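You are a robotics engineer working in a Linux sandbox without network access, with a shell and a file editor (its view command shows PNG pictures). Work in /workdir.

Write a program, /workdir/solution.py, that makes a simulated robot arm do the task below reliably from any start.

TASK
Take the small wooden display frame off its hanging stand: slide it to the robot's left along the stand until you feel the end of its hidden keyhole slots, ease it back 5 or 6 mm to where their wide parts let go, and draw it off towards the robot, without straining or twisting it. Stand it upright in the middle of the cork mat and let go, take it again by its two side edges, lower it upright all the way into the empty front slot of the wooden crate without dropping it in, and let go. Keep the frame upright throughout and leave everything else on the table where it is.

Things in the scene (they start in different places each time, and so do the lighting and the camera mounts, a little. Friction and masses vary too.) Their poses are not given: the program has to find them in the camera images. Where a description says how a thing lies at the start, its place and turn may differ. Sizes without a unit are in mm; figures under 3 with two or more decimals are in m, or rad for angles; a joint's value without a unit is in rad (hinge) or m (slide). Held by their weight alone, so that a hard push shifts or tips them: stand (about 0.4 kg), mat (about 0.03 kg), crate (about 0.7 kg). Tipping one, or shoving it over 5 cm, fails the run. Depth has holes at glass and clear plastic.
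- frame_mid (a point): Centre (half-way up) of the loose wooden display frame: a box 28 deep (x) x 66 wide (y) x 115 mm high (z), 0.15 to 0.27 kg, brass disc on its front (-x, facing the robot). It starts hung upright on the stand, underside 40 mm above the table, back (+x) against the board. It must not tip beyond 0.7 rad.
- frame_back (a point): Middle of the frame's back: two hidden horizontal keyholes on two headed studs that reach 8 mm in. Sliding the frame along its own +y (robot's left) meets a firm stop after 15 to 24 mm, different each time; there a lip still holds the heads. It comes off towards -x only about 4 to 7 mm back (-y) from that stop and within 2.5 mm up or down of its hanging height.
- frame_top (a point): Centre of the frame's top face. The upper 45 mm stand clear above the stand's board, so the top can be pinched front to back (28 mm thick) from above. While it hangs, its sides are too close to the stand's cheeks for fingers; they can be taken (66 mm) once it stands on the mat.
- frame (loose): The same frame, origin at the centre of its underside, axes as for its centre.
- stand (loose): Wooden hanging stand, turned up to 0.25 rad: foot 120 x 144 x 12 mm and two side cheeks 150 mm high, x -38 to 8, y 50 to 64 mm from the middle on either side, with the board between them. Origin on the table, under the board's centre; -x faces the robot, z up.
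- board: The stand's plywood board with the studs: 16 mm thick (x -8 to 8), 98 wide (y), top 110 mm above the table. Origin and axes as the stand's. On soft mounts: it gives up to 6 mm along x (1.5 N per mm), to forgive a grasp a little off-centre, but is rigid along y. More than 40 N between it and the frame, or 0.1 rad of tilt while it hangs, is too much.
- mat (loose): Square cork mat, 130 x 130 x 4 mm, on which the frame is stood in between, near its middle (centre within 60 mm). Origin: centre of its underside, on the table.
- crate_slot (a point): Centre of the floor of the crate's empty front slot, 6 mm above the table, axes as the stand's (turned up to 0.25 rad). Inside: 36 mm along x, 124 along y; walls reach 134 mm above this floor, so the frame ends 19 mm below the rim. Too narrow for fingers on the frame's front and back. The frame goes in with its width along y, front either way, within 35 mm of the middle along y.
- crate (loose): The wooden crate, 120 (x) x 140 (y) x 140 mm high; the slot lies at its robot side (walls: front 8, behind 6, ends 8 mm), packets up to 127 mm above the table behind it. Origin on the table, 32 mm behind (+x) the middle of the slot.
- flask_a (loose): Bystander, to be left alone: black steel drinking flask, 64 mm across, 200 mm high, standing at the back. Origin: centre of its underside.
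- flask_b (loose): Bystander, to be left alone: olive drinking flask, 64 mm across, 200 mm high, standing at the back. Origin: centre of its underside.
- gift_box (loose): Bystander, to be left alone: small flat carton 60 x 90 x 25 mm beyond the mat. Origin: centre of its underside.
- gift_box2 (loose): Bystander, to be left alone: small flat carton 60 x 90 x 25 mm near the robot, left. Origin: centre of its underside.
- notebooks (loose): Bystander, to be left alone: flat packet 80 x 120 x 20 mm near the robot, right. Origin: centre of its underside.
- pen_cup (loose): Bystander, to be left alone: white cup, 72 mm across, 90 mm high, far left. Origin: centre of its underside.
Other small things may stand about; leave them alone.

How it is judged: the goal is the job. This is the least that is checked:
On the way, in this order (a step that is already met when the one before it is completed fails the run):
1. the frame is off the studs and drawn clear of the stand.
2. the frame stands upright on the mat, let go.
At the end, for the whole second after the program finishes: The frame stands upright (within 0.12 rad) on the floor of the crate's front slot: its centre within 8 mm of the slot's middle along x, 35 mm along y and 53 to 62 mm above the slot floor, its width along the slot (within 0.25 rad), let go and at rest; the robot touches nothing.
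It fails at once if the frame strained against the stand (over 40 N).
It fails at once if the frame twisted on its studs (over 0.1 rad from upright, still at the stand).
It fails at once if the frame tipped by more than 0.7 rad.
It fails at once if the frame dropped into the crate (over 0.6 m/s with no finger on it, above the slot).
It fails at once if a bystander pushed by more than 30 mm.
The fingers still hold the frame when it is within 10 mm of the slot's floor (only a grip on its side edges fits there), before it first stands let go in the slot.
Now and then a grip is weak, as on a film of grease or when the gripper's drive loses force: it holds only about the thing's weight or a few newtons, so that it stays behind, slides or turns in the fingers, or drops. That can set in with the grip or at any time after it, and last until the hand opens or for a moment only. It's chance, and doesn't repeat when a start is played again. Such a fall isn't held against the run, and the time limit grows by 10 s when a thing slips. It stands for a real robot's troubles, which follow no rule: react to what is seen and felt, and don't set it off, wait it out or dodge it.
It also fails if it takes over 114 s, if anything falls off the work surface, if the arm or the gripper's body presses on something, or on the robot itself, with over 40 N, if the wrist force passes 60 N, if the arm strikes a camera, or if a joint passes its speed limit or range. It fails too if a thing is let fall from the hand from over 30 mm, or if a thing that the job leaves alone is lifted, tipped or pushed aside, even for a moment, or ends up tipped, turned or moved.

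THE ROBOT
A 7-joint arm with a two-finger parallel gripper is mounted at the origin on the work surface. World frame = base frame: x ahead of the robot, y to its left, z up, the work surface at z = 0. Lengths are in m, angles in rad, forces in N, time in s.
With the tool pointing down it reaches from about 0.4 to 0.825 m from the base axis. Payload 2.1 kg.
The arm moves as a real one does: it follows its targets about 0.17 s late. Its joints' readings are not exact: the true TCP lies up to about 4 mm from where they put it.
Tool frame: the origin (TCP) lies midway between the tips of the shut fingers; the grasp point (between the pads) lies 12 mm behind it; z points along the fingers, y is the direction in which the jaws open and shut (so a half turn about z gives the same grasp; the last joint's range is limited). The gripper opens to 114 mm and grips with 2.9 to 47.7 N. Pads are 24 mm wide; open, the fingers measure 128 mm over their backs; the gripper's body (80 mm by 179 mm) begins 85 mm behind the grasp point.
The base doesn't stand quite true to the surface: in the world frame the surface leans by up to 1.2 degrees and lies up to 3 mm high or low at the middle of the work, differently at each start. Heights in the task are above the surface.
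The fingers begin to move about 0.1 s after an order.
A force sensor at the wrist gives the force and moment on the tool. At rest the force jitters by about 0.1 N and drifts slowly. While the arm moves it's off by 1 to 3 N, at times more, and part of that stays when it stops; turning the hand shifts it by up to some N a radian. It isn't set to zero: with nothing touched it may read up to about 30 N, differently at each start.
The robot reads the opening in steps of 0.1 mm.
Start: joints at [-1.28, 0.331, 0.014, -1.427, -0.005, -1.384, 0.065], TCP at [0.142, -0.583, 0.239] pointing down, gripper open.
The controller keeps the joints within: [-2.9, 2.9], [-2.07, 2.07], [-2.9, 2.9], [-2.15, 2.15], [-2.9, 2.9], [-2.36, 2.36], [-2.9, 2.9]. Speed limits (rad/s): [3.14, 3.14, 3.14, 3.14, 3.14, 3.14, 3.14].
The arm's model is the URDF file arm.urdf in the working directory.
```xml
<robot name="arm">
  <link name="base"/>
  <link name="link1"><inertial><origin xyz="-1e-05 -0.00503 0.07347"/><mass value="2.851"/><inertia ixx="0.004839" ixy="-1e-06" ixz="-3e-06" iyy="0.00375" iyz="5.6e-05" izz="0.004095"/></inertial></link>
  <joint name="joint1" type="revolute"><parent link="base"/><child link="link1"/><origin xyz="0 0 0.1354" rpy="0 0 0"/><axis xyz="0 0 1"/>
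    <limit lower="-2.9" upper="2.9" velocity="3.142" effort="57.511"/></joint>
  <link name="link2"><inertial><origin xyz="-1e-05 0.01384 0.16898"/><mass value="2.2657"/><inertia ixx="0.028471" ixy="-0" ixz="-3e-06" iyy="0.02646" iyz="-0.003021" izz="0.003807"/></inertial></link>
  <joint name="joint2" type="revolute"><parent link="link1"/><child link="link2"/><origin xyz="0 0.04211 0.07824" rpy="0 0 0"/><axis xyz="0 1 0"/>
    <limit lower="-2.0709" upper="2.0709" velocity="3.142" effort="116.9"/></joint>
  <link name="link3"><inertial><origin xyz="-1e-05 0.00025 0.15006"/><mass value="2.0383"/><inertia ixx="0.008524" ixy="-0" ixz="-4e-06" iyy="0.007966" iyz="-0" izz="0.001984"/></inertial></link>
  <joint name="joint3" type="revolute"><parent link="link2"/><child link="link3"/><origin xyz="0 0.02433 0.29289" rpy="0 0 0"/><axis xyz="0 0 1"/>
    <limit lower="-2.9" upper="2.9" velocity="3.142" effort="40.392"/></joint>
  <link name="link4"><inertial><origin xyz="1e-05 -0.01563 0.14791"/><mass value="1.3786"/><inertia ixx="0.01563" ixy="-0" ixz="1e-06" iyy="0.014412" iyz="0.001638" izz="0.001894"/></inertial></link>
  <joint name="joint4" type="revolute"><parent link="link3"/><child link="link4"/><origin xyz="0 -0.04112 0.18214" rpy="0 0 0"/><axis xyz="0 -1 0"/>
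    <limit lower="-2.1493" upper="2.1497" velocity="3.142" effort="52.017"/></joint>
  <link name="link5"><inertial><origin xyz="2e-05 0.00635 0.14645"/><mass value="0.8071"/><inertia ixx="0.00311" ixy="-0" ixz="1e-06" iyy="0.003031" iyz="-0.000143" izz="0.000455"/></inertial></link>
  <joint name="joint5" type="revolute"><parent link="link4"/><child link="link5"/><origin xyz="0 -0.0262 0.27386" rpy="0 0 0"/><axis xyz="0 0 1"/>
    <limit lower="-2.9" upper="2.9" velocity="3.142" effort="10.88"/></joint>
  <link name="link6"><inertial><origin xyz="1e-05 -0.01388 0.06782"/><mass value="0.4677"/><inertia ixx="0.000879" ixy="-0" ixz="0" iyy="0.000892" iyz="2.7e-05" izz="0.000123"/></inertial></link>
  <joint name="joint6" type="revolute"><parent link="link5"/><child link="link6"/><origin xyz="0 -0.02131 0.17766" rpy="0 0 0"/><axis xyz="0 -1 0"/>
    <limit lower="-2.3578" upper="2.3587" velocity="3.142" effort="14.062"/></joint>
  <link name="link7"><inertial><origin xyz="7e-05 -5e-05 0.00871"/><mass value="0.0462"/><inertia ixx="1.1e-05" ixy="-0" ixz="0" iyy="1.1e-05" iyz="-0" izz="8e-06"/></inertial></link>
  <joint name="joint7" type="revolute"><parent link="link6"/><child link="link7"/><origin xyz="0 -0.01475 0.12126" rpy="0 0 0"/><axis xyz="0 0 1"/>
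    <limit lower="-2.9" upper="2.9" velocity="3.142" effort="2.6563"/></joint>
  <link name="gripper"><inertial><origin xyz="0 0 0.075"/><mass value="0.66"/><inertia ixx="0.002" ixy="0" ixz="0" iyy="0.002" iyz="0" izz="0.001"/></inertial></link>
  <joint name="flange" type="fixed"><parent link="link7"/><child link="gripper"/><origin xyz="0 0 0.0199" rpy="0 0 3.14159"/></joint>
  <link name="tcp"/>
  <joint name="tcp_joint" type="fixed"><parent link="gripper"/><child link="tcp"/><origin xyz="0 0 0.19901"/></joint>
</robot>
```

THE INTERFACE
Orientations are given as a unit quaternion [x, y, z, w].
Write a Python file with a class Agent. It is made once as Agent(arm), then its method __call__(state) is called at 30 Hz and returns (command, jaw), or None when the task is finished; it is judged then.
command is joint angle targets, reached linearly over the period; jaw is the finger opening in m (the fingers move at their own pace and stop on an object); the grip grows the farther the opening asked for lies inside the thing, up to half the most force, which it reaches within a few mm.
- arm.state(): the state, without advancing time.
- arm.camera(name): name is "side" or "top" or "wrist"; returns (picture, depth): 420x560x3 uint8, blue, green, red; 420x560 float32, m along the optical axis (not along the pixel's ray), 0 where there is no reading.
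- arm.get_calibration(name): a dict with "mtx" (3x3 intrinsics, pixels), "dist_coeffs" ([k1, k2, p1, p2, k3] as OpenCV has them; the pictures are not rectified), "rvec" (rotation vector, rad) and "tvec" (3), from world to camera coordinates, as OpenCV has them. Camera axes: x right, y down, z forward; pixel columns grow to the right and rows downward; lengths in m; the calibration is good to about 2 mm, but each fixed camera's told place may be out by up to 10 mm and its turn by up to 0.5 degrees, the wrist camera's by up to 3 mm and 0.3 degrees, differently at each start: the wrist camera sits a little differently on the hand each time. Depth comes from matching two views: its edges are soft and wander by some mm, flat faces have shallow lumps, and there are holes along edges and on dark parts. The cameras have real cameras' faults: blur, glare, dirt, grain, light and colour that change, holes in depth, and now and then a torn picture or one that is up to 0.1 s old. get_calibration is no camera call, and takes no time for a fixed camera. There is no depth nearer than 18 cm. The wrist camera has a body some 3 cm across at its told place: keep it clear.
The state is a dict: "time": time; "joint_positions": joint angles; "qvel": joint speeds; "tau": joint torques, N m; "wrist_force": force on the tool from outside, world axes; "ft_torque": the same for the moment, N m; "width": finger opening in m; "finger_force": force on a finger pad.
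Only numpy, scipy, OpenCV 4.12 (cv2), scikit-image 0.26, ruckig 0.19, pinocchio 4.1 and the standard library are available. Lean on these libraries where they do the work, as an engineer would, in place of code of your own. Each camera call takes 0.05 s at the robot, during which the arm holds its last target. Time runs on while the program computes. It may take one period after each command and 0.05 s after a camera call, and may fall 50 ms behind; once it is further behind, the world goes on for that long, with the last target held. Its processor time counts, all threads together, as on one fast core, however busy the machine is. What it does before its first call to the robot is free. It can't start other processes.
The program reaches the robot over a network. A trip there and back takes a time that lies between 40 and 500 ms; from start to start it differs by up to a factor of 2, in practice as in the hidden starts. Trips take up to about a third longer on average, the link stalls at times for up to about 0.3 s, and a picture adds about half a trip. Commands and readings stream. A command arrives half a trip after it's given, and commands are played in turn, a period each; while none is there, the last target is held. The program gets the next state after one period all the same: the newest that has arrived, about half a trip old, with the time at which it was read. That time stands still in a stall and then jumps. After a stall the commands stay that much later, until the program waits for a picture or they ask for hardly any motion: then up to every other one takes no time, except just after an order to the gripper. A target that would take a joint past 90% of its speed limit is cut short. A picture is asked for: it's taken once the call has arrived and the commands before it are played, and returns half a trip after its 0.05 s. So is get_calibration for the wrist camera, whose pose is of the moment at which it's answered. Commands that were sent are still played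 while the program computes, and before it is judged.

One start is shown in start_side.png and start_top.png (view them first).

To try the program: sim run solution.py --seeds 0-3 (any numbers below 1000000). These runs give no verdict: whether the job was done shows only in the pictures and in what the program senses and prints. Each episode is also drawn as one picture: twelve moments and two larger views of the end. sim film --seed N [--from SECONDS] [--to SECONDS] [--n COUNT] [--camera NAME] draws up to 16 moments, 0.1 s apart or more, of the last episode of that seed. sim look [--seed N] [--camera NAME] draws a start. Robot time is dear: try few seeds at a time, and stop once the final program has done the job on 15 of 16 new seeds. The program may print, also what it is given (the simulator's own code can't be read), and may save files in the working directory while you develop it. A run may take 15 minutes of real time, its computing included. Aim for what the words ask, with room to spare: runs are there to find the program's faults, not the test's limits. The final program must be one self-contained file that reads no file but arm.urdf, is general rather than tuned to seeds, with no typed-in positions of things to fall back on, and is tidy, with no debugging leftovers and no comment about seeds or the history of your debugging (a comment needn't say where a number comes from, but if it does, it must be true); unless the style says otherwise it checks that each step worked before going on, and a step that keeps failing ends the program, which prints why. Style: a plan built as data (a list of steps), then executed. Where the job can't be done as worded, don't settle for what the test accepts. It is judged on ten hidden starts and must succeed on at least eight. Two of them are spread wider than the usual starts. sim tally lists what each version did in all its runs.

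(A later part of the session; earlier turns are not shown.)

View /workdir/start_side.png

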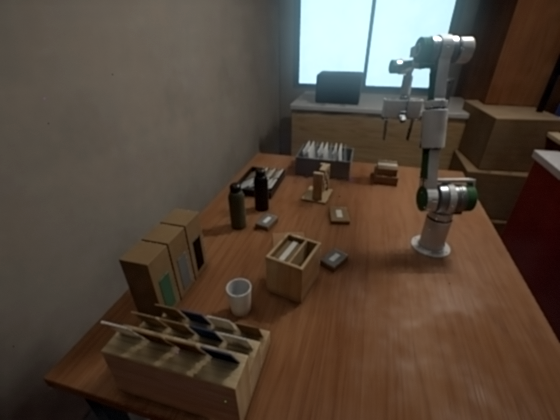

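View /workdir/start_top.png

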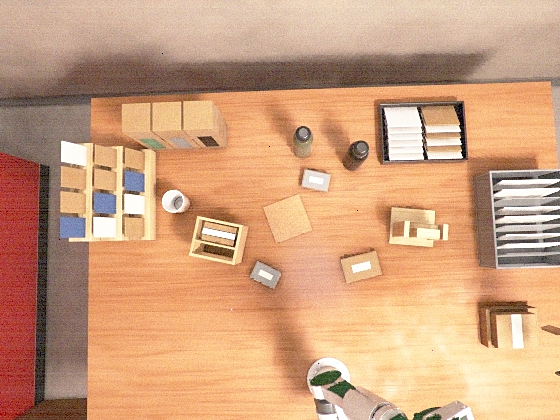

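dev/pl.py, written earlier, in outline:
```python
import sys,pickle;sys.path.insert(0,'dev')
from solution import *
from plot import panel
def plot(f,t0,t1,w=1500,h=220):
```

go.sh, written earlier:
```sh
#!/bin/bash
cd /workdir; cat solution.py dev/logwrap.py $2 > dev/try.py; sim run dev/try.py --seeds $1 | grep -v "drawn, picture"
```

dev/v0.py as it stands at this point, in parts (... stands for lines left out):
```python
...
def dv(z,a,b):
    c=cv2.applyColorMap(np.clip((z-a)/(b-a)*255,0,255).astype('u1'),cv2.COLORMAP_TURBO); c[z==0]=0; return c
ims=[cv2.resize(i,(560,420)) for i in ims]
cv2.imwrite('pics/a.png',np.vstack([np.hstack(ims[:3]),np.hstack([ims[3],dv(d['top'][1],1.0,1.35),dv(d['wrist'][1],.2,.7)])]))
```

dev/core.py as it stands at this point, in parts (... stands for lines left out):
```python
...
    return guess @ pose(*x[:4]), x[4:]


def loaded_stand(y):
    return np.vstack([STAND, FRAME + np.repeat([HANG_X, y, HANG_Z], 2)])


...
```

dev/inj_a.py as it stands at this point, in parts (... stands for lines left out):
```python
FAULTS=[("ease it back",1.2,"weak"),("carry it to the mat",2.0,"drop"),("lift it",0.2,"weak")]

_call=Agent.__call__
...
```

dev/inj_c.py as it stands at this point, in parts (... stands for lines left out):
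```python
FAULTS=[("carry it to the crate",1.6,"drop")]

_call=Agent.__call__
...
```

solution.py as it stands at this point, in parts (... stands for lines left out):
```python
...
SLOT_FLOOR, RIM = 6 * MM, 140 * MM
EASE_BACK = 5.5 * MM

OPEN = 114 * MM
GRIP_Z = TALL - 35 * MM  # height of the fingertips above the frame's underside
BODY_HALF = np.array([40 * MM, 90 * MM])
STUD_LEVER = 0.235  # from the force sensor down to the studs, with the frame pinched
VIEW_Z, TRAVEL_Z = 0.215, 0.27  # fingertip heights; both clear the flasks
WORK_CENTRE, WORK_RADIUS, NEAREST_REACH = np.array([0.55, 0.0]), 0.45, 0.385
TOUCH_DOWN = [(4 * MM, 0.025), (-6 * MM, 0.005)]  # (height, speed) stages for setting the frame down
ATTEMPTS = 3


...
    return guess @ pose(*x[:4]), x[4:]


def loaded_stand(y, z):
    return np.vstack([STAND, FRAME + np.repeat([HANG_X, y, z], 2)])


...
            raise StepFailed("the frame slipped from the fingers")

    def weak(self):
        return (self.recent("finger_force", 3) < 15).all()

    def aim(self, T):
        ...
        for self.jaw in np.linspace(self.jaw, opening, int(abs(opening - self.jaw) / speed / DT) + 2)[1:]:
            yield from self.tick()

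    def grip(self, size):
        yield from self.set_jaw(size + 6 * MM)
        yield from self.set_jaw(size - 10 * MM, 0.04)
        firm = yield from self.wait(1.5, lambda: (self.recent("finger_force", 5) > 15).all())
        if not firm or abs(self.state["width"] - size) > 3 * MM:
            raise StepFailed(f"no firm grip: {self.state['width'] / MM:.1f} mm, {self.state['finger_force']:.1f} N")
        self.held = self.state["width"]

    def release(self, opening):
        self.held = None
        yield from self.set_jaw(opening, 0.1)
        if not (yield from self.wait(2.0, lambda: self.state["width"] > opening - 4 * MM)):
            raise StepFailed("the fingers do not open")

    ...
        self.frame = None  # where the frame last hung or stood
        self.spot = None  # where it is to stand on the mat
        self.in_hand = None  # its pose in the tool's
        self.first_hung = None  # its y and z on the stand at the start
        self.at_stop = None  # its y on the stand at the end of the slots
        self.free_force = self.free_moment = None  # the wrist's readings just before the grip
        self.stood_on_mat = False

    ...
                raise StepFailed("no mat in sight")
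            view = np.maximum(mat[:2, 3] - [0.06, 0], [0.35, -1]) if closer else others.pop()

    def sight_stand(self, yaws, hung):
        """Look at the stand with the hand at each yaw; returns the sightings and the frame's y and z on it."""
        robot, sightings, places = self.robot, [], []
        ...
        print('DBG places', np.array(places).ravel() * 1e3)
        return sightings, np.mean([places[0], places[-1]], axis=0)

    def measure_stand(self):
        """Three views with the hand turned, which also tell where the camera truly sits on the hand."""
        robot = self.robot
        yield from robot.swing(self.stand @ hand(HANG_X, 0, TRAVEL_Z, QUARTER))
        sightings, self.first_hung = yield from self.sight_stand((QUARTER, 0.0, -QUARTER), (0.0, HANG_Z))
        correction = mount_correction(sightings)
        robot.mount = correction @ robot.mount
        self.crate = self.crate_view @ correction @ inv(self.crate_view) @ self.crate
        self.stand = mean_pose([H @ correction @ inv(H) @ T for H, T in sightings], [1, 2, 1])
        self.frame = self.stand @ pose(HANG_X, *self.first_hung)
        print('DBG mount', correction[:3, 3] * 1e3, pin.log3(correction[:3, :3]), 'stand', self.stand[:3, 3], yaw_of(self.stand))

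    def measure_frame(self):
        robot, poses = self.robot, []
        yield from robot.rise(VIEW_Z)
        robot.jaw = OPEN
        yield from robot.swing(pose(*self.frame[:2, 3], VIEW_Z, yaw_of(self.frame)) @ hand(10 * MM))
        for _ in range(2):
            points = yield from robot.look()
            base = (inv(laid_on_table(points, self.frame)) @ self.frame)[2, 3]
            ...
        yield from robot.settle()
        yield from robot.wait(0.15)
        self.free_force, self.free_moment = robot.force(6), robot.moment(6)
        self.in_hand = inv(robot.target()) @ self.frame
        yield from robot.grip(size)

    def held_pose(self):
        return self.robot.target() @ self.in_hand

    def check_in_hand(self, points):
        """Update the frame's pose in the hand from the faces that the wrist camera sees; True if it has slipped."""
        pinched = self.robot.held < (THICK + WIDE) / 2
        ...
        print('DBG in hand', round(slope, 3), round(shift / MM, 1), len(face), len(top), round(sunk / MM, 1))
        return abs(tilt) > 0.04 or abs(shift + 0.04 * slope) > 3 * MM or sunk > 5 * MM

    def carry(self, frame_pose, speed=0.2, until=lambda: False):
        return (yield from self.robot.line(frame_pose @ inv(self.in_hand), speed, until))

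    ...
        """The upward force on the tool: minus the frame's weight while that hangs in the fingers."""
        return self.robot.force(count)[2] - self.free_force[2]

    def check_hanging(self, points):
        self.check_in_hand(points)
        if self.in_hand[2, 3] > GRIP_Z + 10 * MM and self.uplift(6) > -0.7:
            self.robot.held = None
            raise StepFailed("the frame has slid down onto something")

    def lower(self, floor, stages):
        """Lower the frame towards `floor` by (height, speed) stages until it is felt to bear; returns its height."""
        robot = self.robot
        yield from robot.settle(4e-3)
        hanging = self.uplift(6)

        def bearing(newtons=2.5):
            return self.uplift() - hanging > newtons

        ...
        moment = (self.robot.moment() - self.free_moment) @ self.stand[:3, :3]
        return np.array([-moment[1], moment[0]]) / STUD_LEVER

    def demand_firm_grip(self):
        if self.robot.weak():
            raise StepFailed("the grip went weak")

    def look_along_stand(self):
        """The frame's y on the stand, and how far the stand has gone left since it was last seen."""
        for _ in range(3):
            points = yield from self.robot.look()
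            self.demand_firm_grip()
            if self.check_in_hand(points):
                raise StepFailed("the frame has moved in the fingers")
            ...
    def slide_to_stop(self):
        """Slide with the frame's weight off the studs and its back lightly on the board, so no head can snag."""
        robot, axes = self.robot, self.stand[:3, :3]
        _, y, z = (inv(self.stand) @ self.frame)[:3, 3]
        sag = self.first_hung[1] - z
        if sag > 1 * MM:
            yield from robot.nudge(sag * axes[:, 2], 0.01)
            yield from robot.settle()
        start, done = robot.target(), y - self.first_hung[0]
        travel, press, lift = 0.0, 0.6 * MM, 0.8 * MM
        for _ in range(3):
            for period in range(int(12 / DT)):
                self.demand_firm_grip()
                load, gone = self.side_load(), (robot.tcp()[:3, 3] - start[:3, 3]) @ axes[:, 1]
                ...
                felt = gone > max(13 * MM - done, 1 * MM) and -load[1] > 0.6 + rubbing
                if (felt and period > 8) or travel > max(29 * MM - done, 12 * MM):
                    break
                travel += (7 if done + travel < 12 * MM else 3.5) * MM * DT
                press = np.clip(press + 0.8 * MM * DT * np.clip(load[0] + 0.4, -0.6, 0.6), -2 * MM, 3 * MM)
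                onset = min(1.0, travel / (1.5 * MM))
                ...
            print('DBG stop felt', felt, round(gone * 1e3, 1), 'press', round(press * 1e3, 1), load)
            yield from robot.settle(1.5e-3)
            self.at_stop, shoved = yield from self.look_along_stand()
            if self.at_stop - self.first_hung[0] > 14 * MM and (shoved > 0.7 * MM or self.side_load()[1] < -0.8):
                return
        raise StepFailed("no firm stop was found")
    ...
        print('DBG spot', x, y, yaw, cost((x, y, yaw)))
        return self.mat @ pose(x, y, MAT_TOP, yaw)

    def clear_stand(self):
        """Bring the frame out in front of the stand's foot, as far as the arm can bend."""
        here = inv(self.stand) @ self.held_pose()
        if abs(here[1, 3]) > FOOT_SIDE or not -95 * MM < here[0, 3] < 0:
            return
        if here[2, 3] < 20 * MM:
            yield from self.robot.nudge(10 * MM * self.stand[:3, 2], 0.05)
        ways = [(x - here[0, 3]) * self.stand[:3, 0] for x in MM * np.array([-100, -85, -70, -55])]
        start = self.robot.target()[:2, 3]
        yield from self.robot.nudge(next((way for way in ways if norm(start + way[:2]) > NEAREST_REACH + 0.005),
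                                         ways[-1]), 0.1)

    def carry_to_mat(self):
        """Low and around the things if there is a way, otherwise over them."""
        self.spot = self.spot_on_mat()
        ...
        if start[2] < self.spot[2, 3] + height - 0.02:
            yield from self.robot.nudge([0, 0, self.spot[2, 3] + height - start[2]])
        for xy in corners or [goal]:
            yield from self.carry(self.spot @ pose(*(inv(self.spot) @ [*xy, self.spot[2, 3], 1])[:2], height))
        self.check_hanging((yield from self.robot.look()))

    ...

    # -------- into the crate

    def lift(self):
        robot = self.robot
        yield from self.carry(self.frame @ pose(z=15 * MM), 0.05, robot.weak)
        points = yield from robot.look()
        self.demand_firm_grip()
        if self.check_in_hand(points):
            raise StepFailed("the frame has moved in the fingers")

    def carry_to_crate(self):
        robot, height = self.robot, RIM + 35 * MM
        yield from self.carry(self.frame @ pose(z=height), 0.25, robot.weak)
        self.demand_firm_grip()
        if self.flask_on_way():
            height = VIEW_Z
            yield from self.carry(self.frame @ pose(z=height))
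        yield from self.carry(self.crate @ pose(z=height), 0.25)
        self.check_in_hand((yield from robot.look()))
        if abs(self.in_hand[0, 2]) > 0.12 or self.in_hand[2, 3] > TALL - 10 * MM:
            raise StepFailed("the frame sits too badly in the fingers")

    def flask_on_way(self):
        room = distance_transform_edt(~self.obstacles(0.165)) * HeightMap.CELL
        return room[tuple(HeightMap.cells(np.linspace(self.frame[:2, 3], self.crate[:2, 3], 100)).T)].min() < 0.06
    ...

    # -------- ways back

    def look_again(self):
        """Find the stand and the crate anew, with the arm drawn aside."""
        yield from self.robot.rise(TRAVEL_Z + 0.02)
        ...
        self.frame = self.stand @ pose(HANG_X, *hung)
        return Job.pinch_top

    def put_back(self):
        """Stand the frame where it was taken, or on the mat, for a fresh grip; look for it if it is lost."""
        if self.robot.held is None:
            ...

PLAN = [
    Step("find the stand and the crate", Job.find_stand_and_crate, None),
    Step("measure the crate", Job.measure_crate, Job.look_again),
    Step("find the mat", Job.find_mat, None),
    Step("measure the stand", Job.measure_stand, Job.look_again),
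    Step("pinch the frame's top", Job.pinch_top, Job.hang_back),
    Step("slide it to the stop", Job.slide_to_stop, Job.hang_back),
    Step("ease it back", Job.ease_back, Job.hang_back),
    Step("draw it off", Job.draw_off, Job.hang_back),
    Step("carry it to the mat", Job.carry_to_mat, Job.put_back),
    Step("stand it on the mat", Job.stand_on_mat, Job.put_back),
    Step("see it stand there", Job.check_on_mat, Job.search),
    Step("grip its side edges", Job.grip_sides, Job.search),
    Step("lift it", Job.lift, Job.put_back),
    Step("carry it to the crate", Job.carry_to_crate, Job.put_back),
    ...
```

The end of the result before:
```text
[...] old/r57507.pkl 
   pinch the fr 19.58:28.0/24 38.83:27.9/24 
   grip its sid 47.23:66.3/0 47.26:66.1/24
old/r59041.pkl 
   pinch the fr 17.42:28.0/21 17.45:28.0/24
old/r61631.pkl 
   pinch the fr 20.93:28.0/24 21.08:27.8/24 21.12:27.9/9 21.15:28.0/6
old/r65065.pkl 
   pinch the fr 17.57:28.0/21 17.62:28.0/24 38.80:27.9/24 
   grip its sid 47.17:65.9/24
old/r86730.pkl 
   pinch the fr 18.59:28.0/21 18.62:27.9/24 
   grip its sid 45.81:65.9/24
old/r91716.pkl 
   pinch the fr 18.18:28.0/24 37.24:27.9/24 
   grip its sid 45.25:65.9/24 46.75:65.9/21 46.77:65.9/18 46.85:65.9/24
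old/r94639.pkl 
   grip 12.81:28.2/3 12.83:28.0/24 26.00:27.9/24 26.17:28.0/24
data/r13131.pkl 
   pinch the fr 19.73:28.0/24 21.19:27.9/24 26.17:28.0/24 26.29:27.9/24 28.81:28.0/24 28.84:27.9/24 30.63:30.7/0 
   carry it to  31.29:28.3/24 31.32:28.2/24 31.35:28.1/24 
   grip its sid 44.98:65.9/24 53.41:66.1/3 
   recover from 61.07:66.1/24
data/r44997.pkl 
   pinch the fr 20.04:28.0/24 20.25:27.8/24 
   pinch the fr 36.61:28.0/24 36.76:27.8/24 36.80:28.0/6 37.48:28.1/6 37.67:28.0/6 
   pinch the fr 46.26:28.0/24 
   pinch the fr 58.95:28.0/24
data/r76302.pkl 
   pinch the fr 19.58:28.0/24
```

```bash
cd /workdir; python - <<'E'
import sys;sys.path.insert(0,'dev')
from pl import *
d=pickle.load(open('data/r13131.pkl','rb'))
ims=[cv2.putText(cv2.imdecode(s[2],1),s[1],(5,20),0,.6,(0,0,255)) for s in d['shots'][8:12]]
cv2.imwrite('pics/a.png',np.vstack([cv2.resize(np.hstack(ims),(1800,338)),plot('13131',29.5,42,w=1800)]))
E
```

View /workdir/pics/a.png

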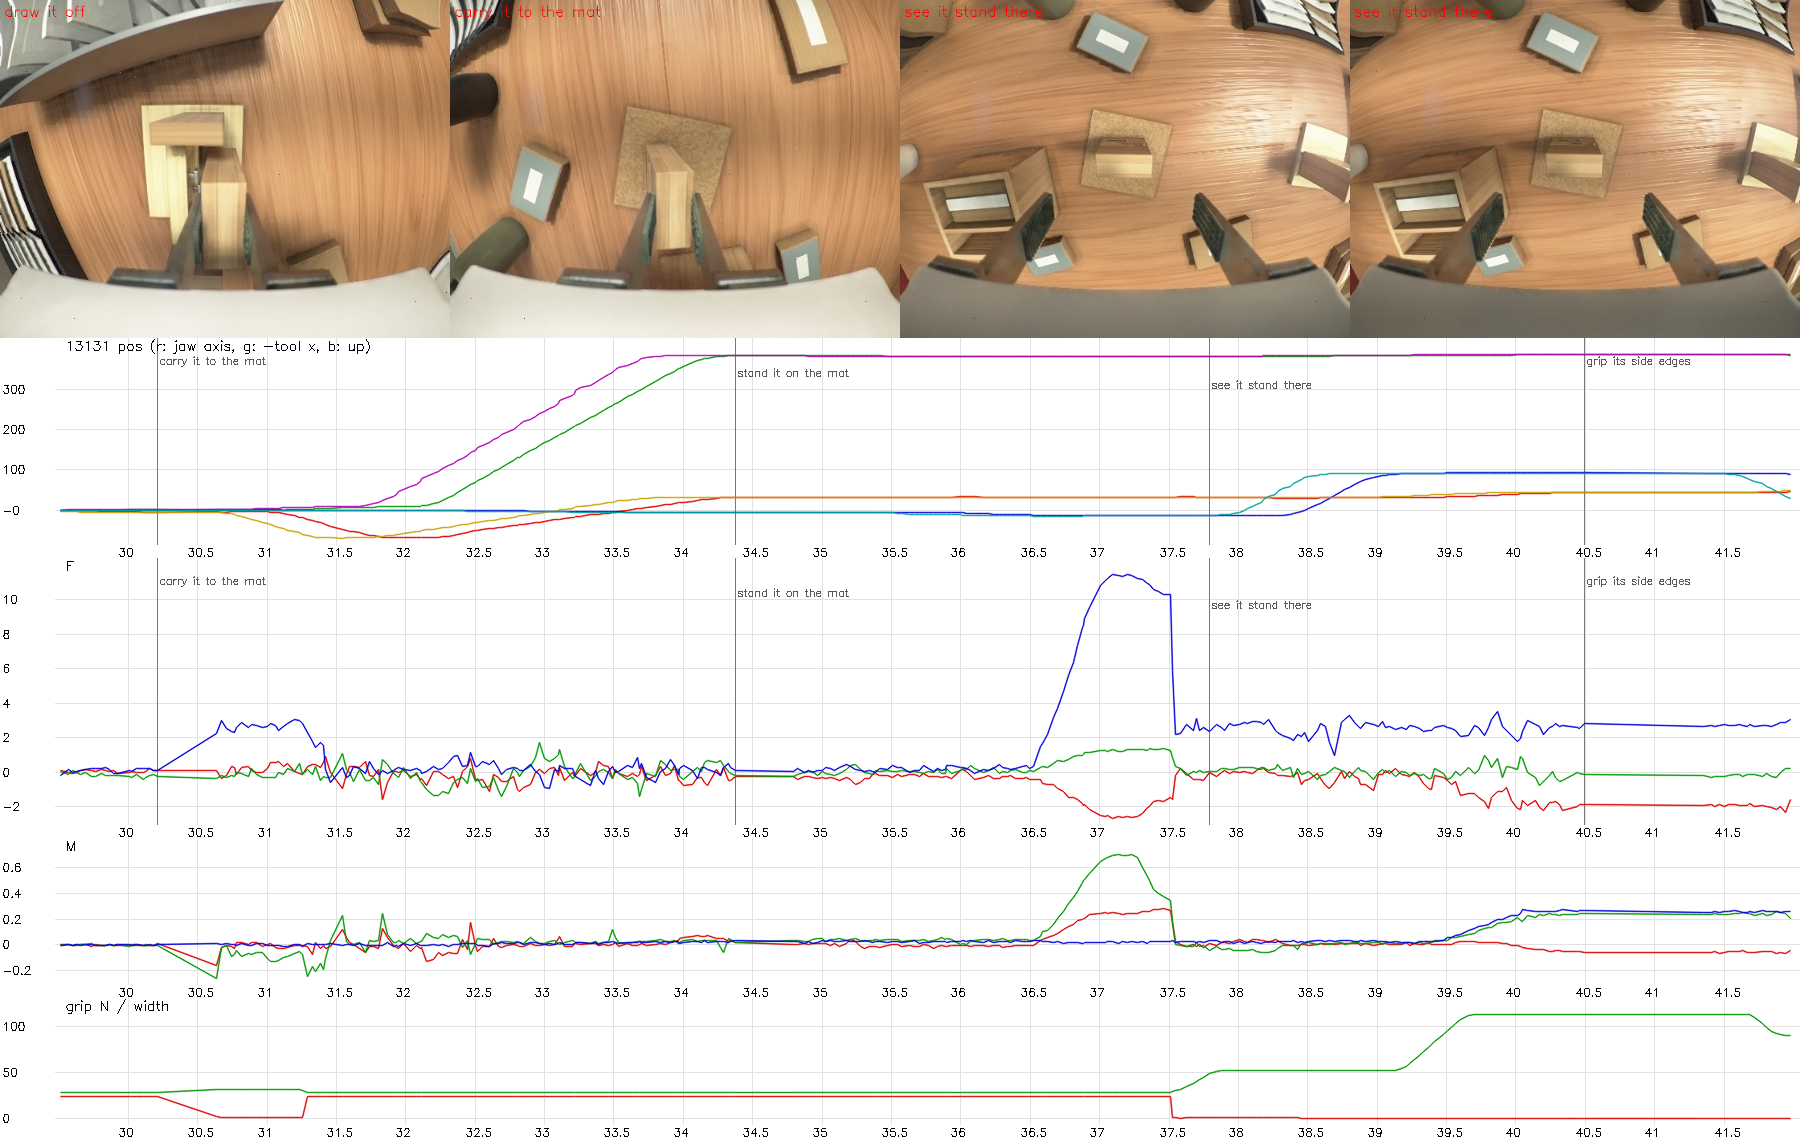

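```bash
cd /workdir; python - <<'E'
s=open('solution.py').read()
def rep(a,b):
    global s
    assert s.count(a)==1,(s.count(a),a)
    s=s.replace(a,b)
def between(a,b,new):
    global s
    i=s.index(a); j=s.index(b,i); s=s[:i]+new+s[j:]
rep("ATTEMPTS = 3","ATTEMPTS = 4")
rep("OPEN = 114 * MM\n","OPEN = 114 * MM\nFIRM = 0.9 * 47.7 / 2  # least finger force of a sound grip\n")
rep('return (self.recent("finger_force", 3) < 15).all()','return (self.recent("finger_force", 2) < FIRM).all()')
between("    def grip(self","    def release",'''    def grip(self, size):
        yield from self.set_jaw(min(self.jaw, size + 6 * MM))
        yield from self.set_jaw(size - 10 * MM, 0.04)
        firm = yield from self.wait(1.0, lambda: (self.recent("finger_force", 5) > FIRM).all())
        if abs(self.state["width"] - size) > 3 * MM:
            raise StepFailed(f"the fingers stopped at {self.state['width'] / MM:.0f} mm")
        self.held = self.state["width"]
        if not firm:
            raise StepFailed("the grip is weak")

''')
rep("opening - 4 * MM)):","opening - 2 * MM)):")
rep('''def loaded_stand(y, z):
    return np.vstack([STAND, FRAME + np.repeat([HANG_X, y, z], 2)])''','''def loaded_stand(y):
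    return np.vstack([STAND, FRAME + np.repeat([HANG_X, y, HANG_Z], 2)])''')
rep('''        self.first_hung = None  # its y and z on the stand at the start
        self.at_stop = None  # its y on the stand at the end of the slots
''','''        self.as_gripped = None  # the same when the grip was fresh, if known
        self.at_start = self.at_stop = None  # its y on the stand at the start and at the end of the slots
''')
between("    def sight_stand","    def measure_frame",'''    def measure_stand(self):
        """Three views with the hand turned, which also tell where the camera truly sits on the hand."""
        robot, sightings, places = self.robot, [], [0.0]
        yield from robot.swing(self.stand @ hand(HANG_X, 0, TRAVEL_Z, QUARTER))
        for yaw in (QUARTER, 0.0, -QUARTER):
            yield from robot.swing(self.stand @ hand(HANG_X, 0, VIEW_Z, yaw))
            self.stand, (y,) = yield from robot.sight(self.stand, loaded_stand, places[-1:])
            sightings.append((robot.tcp(), self.stand))
            places.append(y)
        correction = mount_correction(sightings)
        robot.mount = correction @ robot.mount
        self.crate = self.crate_view @ correction @ inv(self.crate_view) @ self.crate
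        self.stand = mean_pose([H @ correction @ inv(H) @ T for H, T in sightings], [1, 2, 1])
        self.at_start = np.median(places[1:])
        self.frame = self.stand @ pose(HANG_X, self.at_start, HANG_Z)
        print('DBG mount', correction[:3, 3] * 1e3, pin.log3(correction[:3, :3]), 'stand', self.stand[:3, 3], yaw_of(self.stand), np.array(places) * 1e3)

''')
rep("self.in_hand = inv(robot.target()) @ self.frame","self.in_hand = self.as_gripped = inv(robot.target()) @ self.frame")
between("    def check_in_hand","    def carry(self",'''    def update_in_hand(self, points):
        """Update the frame's pose in the hand from the faces that the wrist camera sees; False if it sees none."""
        pinched = self.robot.held < (THICK + WIDE) / 2
        half = (WIDE if pinched else THICK) / 2 / MM
        P = within(apply(inv(self.robot.tcp()), points), y=(-10, 10))
        face = within(P, x=(half - 15, half + 15), z=(-5, 65))
        if len(face) < 200 or np.ptp(np.percentile(face[:, 2], [5, 95])) < 35 * MM:
            return False
        slope, offset = trimmed_fit(np.c_[face[:, 2], np.ones(len(face))], face[:, 0])
        tilt = np.arctan(slope)
        lean = pose(offset - half * MM / np.cos(tilt)) @ turned([0, tilt, 0])
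        top = within(apply(inv(lean), P), x=(3 - half, half - 8), z=(-30, 15))
        height = TALL + np.median(top[:, 2]) if len(top) > 150 else self.in_hand[2, 3]
        self.in_hand = lean @ hand(0, 0, height, np.round(yaw_of(self.in_hand) / QUARTER) * QUARTER)
        if self.as_gripped is None:
            self.as_gripped = self.in_hand
        print('DBG in hand', round(slope, 3), round(lean[0, 3] / MM, 1), len(face), len(top), round(height / MM, 1))
        return True

    def demand_sound_grip(self):
        if self.robot.weak():
            raise StepFailed("the grip went weak")
        if self.as_gripped is not None:
            slip = inv(self.as_gripped) @ self.in_hand
            if norm(slip[:2, 2]) > 0.03 or norm(apply(slip, np.array([0, 0, TALL / 2])) - [0, 0, TALL / 2]) > 3 * MM:
                raise StepFailed("the frame has moved in the fingers")

''')
rep('''    def check_hanging(self, points):
        self.check_in_hand(points)
        if self.in_hand[2, 3] > GRIP_Z + 10 * MM and self.uplift(6) > -0.7:
            self.robot.held = None
            raise StepFailed("the frame has slid down onto something")
''','''    def check_hanging(self, points):
        self.update_in_hand(points)
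        if self.in_hand[2, 3] > self.as_gripped[2, 3] + 10 * MM and self.uplift(6) > -0.7:
            self.robot.held = None
            raise StepFailed("the frame has slid down onto something")

    def carry_watchfully(self, frame_pose, speed=0.2):
        """Carry the frame, but halt and look at it when the grip weakens."""
        robot = self.robot
        if not robot.weak() and (yield from self.carry(frame_pose, speed, robot.weak)):
            self.check_hanging((yield from robot.look()))
        yield from self.carry(frame_pose, speed)
''')
between("    def demand_firm_grip","    def look_along_stand","")
rep('''            self.demand_firm_grip()
            if self.check_in_hand(points):
                raise StepFailed("the frame has moved in the fingers")
''','''            self.update_in_hand(points)
            self.demand_sound_grip()
''')
between("        _, y, z = (inv(self.stand) @ self.frame)","        for _ in range(3):\n            for period",'''        start, done = robot.target(), (inv(self.stand) @ self.held_pose())[1, 3] - self.at_start
        sagged = done > 7 * MM  # let go where the slots are wide, the frame rests lower
        travel, press, lift = 0.0, 0.6 * MM, (2.2 if sagged else 0.8) * MM
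''')
s=s.replace("self.demand_firm_grip()","self.demand_sound_grip()").replace("self.first_hung[0]","self.at_start")
rep("(7 if done + travel < 12 * MM else 3.5)","(7 if done + travel < 13 * MM else 2.5)")
rep("self.side_load()[1] < -0.8)","self.side_load()[1] < -0.7)")
between("    def clear_stand","    def carry_to_mat",'''    def clear_stand(self):
        """Bring the frame out in front of the stand's foot, as far as the arm can bend."""
        x, y, z = (inv(self.stand) @ self.held_pose())[:3, 3]
        if abs(y) > FOOT_SIDE or not -95 * MM < x < 0:
            return
        if z < 20 * MM:
            yield from self.robot.nudge(10 * MM * self.stand[:3, 2], 0.05)
        goals = [pose(*(out - x) * self.stand[:3, 0]) @ self.held_pose() for out in MM * np.array([-100, -85, -70, -55])]
        reachable = [T for T in goals if norm(T[:2, 3]) > NEAREST_REACH + 0.005]
        yield from self.carry_watchfully((reachable or goals[-1:])[0], 0.1)

''')
rep("yield from self.carry(self.spot @ pose(*(inv(self.spot) @ [*xy, self.spot[2, 3], 1])[:2], height))",
"x, y, _ = apply(inv(self.spot), np.r_[xy, self.spot[2, 3]])\n            yield from self.carry_watchfully(self.spot @ pose(x, y, height))")
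between("    def lift(self","    def flask_on_way",'''    def lift(self):
        robot = self.robot
        yield from self.carry(self.frame @ pose(z=15 * MM), 0.05, robot.weak)
        self.update_in_hand((yield from robot.look()))
        self.demand_sound_grip()
        if self.uplift(6) > -0.7:
            raise StepFailed("the frame's weight is not felt")

    def carry_to_crate(self):
        robot = self.robot
        height = VIEW_Z if self.flask_on_way() else RIM + 35 * MM
        if (yield from self.carry(self.frame @ pose(z=height), 0.25, robot.weak)):
            raise StepFailed("the grip went weak")
        yield from self.carry(self.crate @ pose(z=height), 0.25)
        self.update_in_hand((yield from robot.look()))
        if abs(self.in_hand[0, 2]) > 0.12 or self.in_hand[2, 3] > TALL - 12 * MM:
            raise StepFailed("the frame sits too badly in the fingers")

''')
between("    def look_again","    def put_back",'''    def start_over(self):
        """Draw the empty hand aside and find everything anew."""
        robot = self.robot
        yield from robot.release(min(max(robot.jaw, robot.state["width"] + 16 * MM), OPEN))
        yield from robot.rise(TRAVEL_Z + 0.02)
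        robot.jaw = OPEN
        yield from robot.swing(robot.home)
        return Job.find_stand_and_crate

    def repinch(self):
        if self.robot.held is None:
            return (yield from self.start_over())
        return (yield from self.regrip_on_stand())

    def regrip_on_stand(self):
        """Put the frame straight against the board and grip it afresh.

        The fingers open only a little, since a frame let go at the wide part of its keyholes falls off.
        """
        robot = self.robot
        if robot.held is None:
            return (yield from self.search())
        yield from self.straighten()
        yield from robot.release(THICK + 7 * MM)
        yield from robot.wait(0.2)
        self.as_gripped = None
        yield from robot.grip(THICK)
        if self.update_in_hand((yield from robot.look())):
            yield from self.straighten()
        return Job.slide_to_stop

    def straighten(self):
        middle = pose(z=TALL / 2)
        x, y, z = (inv(self.stand) @ self.held_pose() @ middle)[:3, 3]
        upright = self.stand @ pose(max(x, HANG_X + 0.8 * MM), y, z) @ inv(middle)
        yield from self.carry(upright, 0.008, lambda: self.side_load()[0] < -0.9)
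        yield from self.robot.settle(2e-3)

''')
s=s.replace("Job.look_again","Job.start_over").replace("Job.pinch_top, Job.hang_back","Job.pinch_top, Job.repinch").replace("Job.hang_back","Job.regrip_on_stand")
rep("Job.grip_sides, Job.search","Job.grip_sides, Job.put_back")
rep("if self.in_hand[2, 3] > self.as_gripped[2, 3] + 10 * MM and","if self.in_hand[2, 3] > self.grip_height + 10 * MM and")
rep("        self.in_hand = self.as_gripped = inv(robot.target()) @ self.frame\n","        self.in_hand = self.as_gripped = inv(robot.target()) @ self.frame\n        self.grip_height = height\n")
rep("        self.at_start = self.at_stop = None","        self.grip_height = GRIP_Z\n        self.at_start = self.at_stop = None")
open('solution.py','w').write(s)
E
grep -n "check_in_hand\|first_hung" solution.py
mk(){ (echo "FAULTS=$2"; cat dev/inject.py; echo "$3") > dev/inj_$1.py; }
sed -i 's/s.left=-4;/s.left=-45 if "ease" in s.a.step else -20;/' dev/inject.py
mk a '[("ease it back",1.2,"weak"),("carry it to the mat",2.0,"drop"),("lift it",0.2,"weak")]'
mk c '[("carry it to the crate",1.6,"drop")]' '
_eb=Job.ease_back
def _once(self):
    global EASE_BACK
    EASE_BACK=.0015 if not hasattr(self,"o") else .0055; self.o=1
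    yield from _eb(self)
PLAN[6]=PLAN[6]._replace(action=_once)'
mv data/r*.pkl old/; dev/go.sh 18 dev/inj_a.py; dev/go.sh 20 dev/inj_c.py
```

```text
seed 18: ran (74.95 s, 2.35 s of it while the program computed)
  peaks (forces smoothed over 0.04 s; joint_speed as a share of its limit): {'wrist_N': 4.79, 'joint_speed': 0.74}
  printed:
    DBG scores 0.5695253 0.6565008
    DBG mat 1.984 [ 0.478 -0.012]
    DBG mount [ 1.71  -0.239  0.   ] [ 0.001 -0.     0.   ] stand [ 0.535 -0.354  0.003] -0.21055472177609985 [  0.    -10.806 -12.095 -10.627]
    20.8 s: could not slide it to the stop: the grip went weak
    DBG stop felt True 14.4 press 1.4 [-0.28  -0.801]
    DBG in hand -0.005 -1.5 704 0 80.0
    DBG place 12.6 [3.177 2.437] [-0.277 -1.13 ]
    INJECT weak ease it back 30.7083
    DBG in hand -0.004 -1.5 708 0 80.0
    31.4 s: could not ease it back: the grip went weak
    DBG in hand -0.012 -1.4 704 0 80.0
    DBG stop felt True 5.8 press 0.6 [-0.808 -0.883]
    DBG in hand -0.006 -1.3 693 0 80.0
    DBG place 12.7 [2.614 1.796] [ 0.111 -1.605]
    DBG in hand -0.003 -1.5 712 0 80.0
    DBG place 7.3 [ 0.051 -0.388] [-0.017  0.004]
    DBG board 1286 3.170840143841669 [-0.033  0.044]
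    DBG in hand -0.004 -1.5 710 0 80.0
    DBG spot 0.0 0.0 -0.08555493975354528 0.0
    DBG route [ 0.439 -0.322] [array([ 0.477, -0.012])]
    INJECT drop carry it to the mat 47.3917
    48.3 s: could not carry it to the mat: the frame slipped from the fingers
    DBG search 0.03076923 [ 0.517 -0.287] -1.5707963267948963
    DBG search 0.06153846 [ 0.512 -0.287] -1.5707963267948963
    DBG search 0.092307694 [ 0.493 -0.287] -1.5707963267948963
    57.3 s: could not recover from failing to carry it to the mat: the frame is not standing anywhere near
    DBG search 0.03076923 [0.388 0.008] -1.5707963267948963
    DBG search 0.06153846 [ 0.512 -0.287] -1.5707963267948963
    DBG search 0.092307694 [ 0.493 -0.287] -1.5707963267948963
    65.1 s: could not recover from failing to carry it to the mat: the frame is not standing anywhere near
    DBG search 0.03076923 [0.392 0.003] -1.5707963267948963
    DBG search 0.046153847 [ 0.498 -0.287] -1.5707963267948963
    DBG search 0.10769231 [ 0.493 -0.287] -1.5707963267948963
    73.3 s: could not recover from failing to carry it to the mat: the frame is not standing anywhere near
    Giving up: 'carry it to the mat' keeps failing.
    LOG data/r76302.pkl t 72.8917
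1 run
seed 20: ran (78.77 s, 0.75 s of it while the program computed)
  peaks (forces smoothed over 0.04 s; joint_speed as a share of its limit): {'wrist_N': 4.57, 'joint_speed': 0.74}
  printed:
    DBG scores 0.7171308 0.6648229
    DBG mat 1.9584 [ 0.578 -0.103]
    DBG mount [-0.134  0.248  0.   ] [-0.001  0.003  0.   ] stand [ 0.523 -0.304  0.007] 0.014273108622342065 [ 0.    -7.988 -6.455 -7.733]
    DBG stop felt True 19.8 press 0.6 [-0.686 -0.9  ]
    DBG in hand 0.009 -0.7 687 0 80.0
    DBG place 12.1 [0.753 0.093] [-0.64  -1.178]
    DBG in hand -0.001 -0.7 642 0 80.0
    DBG place 9.6 [1.496 1.461] [ 0.01  -0.049]
    DBG in hand 0.005 -0.7 673 0 80.0
    DBG place 10.6 [ 0.014 -0.54 ] [ 0.032 -0.04 ]
    31.8 s: could not draw it off: the studs still hold the frame
    DBG in hand 0.027 -1.1 747 0 80.0
    DBG stop felt True 1.1 press 0.1 [-0.76  -0.851]
    DBG in hand 0.02 -0.8 736 0 80.0
    DBG place 11.1 [1.755 1.455] [ 0.044 -1.532]
    DBG in hand 0.022 -1.1 725 0 80.0
    DBG place 5.3 [0.526 0.584] [-0.018 -0.056]
    43.5 s: could not draw it off: the studs still hold the frame
    DBG in hand 0.027 -1.5 753 0 79.9
    DBG stop felt True 5.4 press -0.3 [-0.393 -0.747]
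    DBG in hand 0.047 -1.2 770 0 79.9
    DBG place 11.1 [0.313 0.088] [-0.516 -1.009]
    DBG in hand 0.057 -0.9 812 0 79.8
    52.1 s: could not ease it back: the frame has moved in the fingers
    DBG in hand 0.07 -1.6 832 0 79.7
    DBG stop felt True 4.8 press 0.6 [-0.538 -0.773]
    DBG in hand 0.071 -1.6 843 0 79.5
    DBG place 9.0 [ 0.24  -0.411] [-1.469  0.122]
    DBG stop felt True 5.2 press -0.0 [-0.796 -0.876]
    DBG in hand 0.068 -1.6 845 0 79.3
    DBG place 11.1 [1.55  0.858] [-0.263 -1.958]
    DBG in hand 0.071 -1.5 775 0 79.1
    DBG place 5.1 [0.47 0.49] [-0.076 -0.298]
    65.4 s: could not draw it off: the studs still hold the frame
    DBG in hand 0.088 -2.2 804 35 78.9
    DBG stop felt True 5.8 press -0.3 [-0.648 -0.802]
    DBG in hand 0.088 -2.1 892 33 78.6
    DBG place 10.8 [1.724 1.247] [ 0.087 -1.996]
    DBG in hand 0.085 -2.1 780 39 78.3
    DBG place 5.4 [0.178 0.03 ] [-0.119 -0.323]
    77.2 s: could not draw it off: the studs still hold the frame
    Giving up: 'draw it off' keeps failing.
    LOG data/r42245.pkl t 77.175
1 run
```

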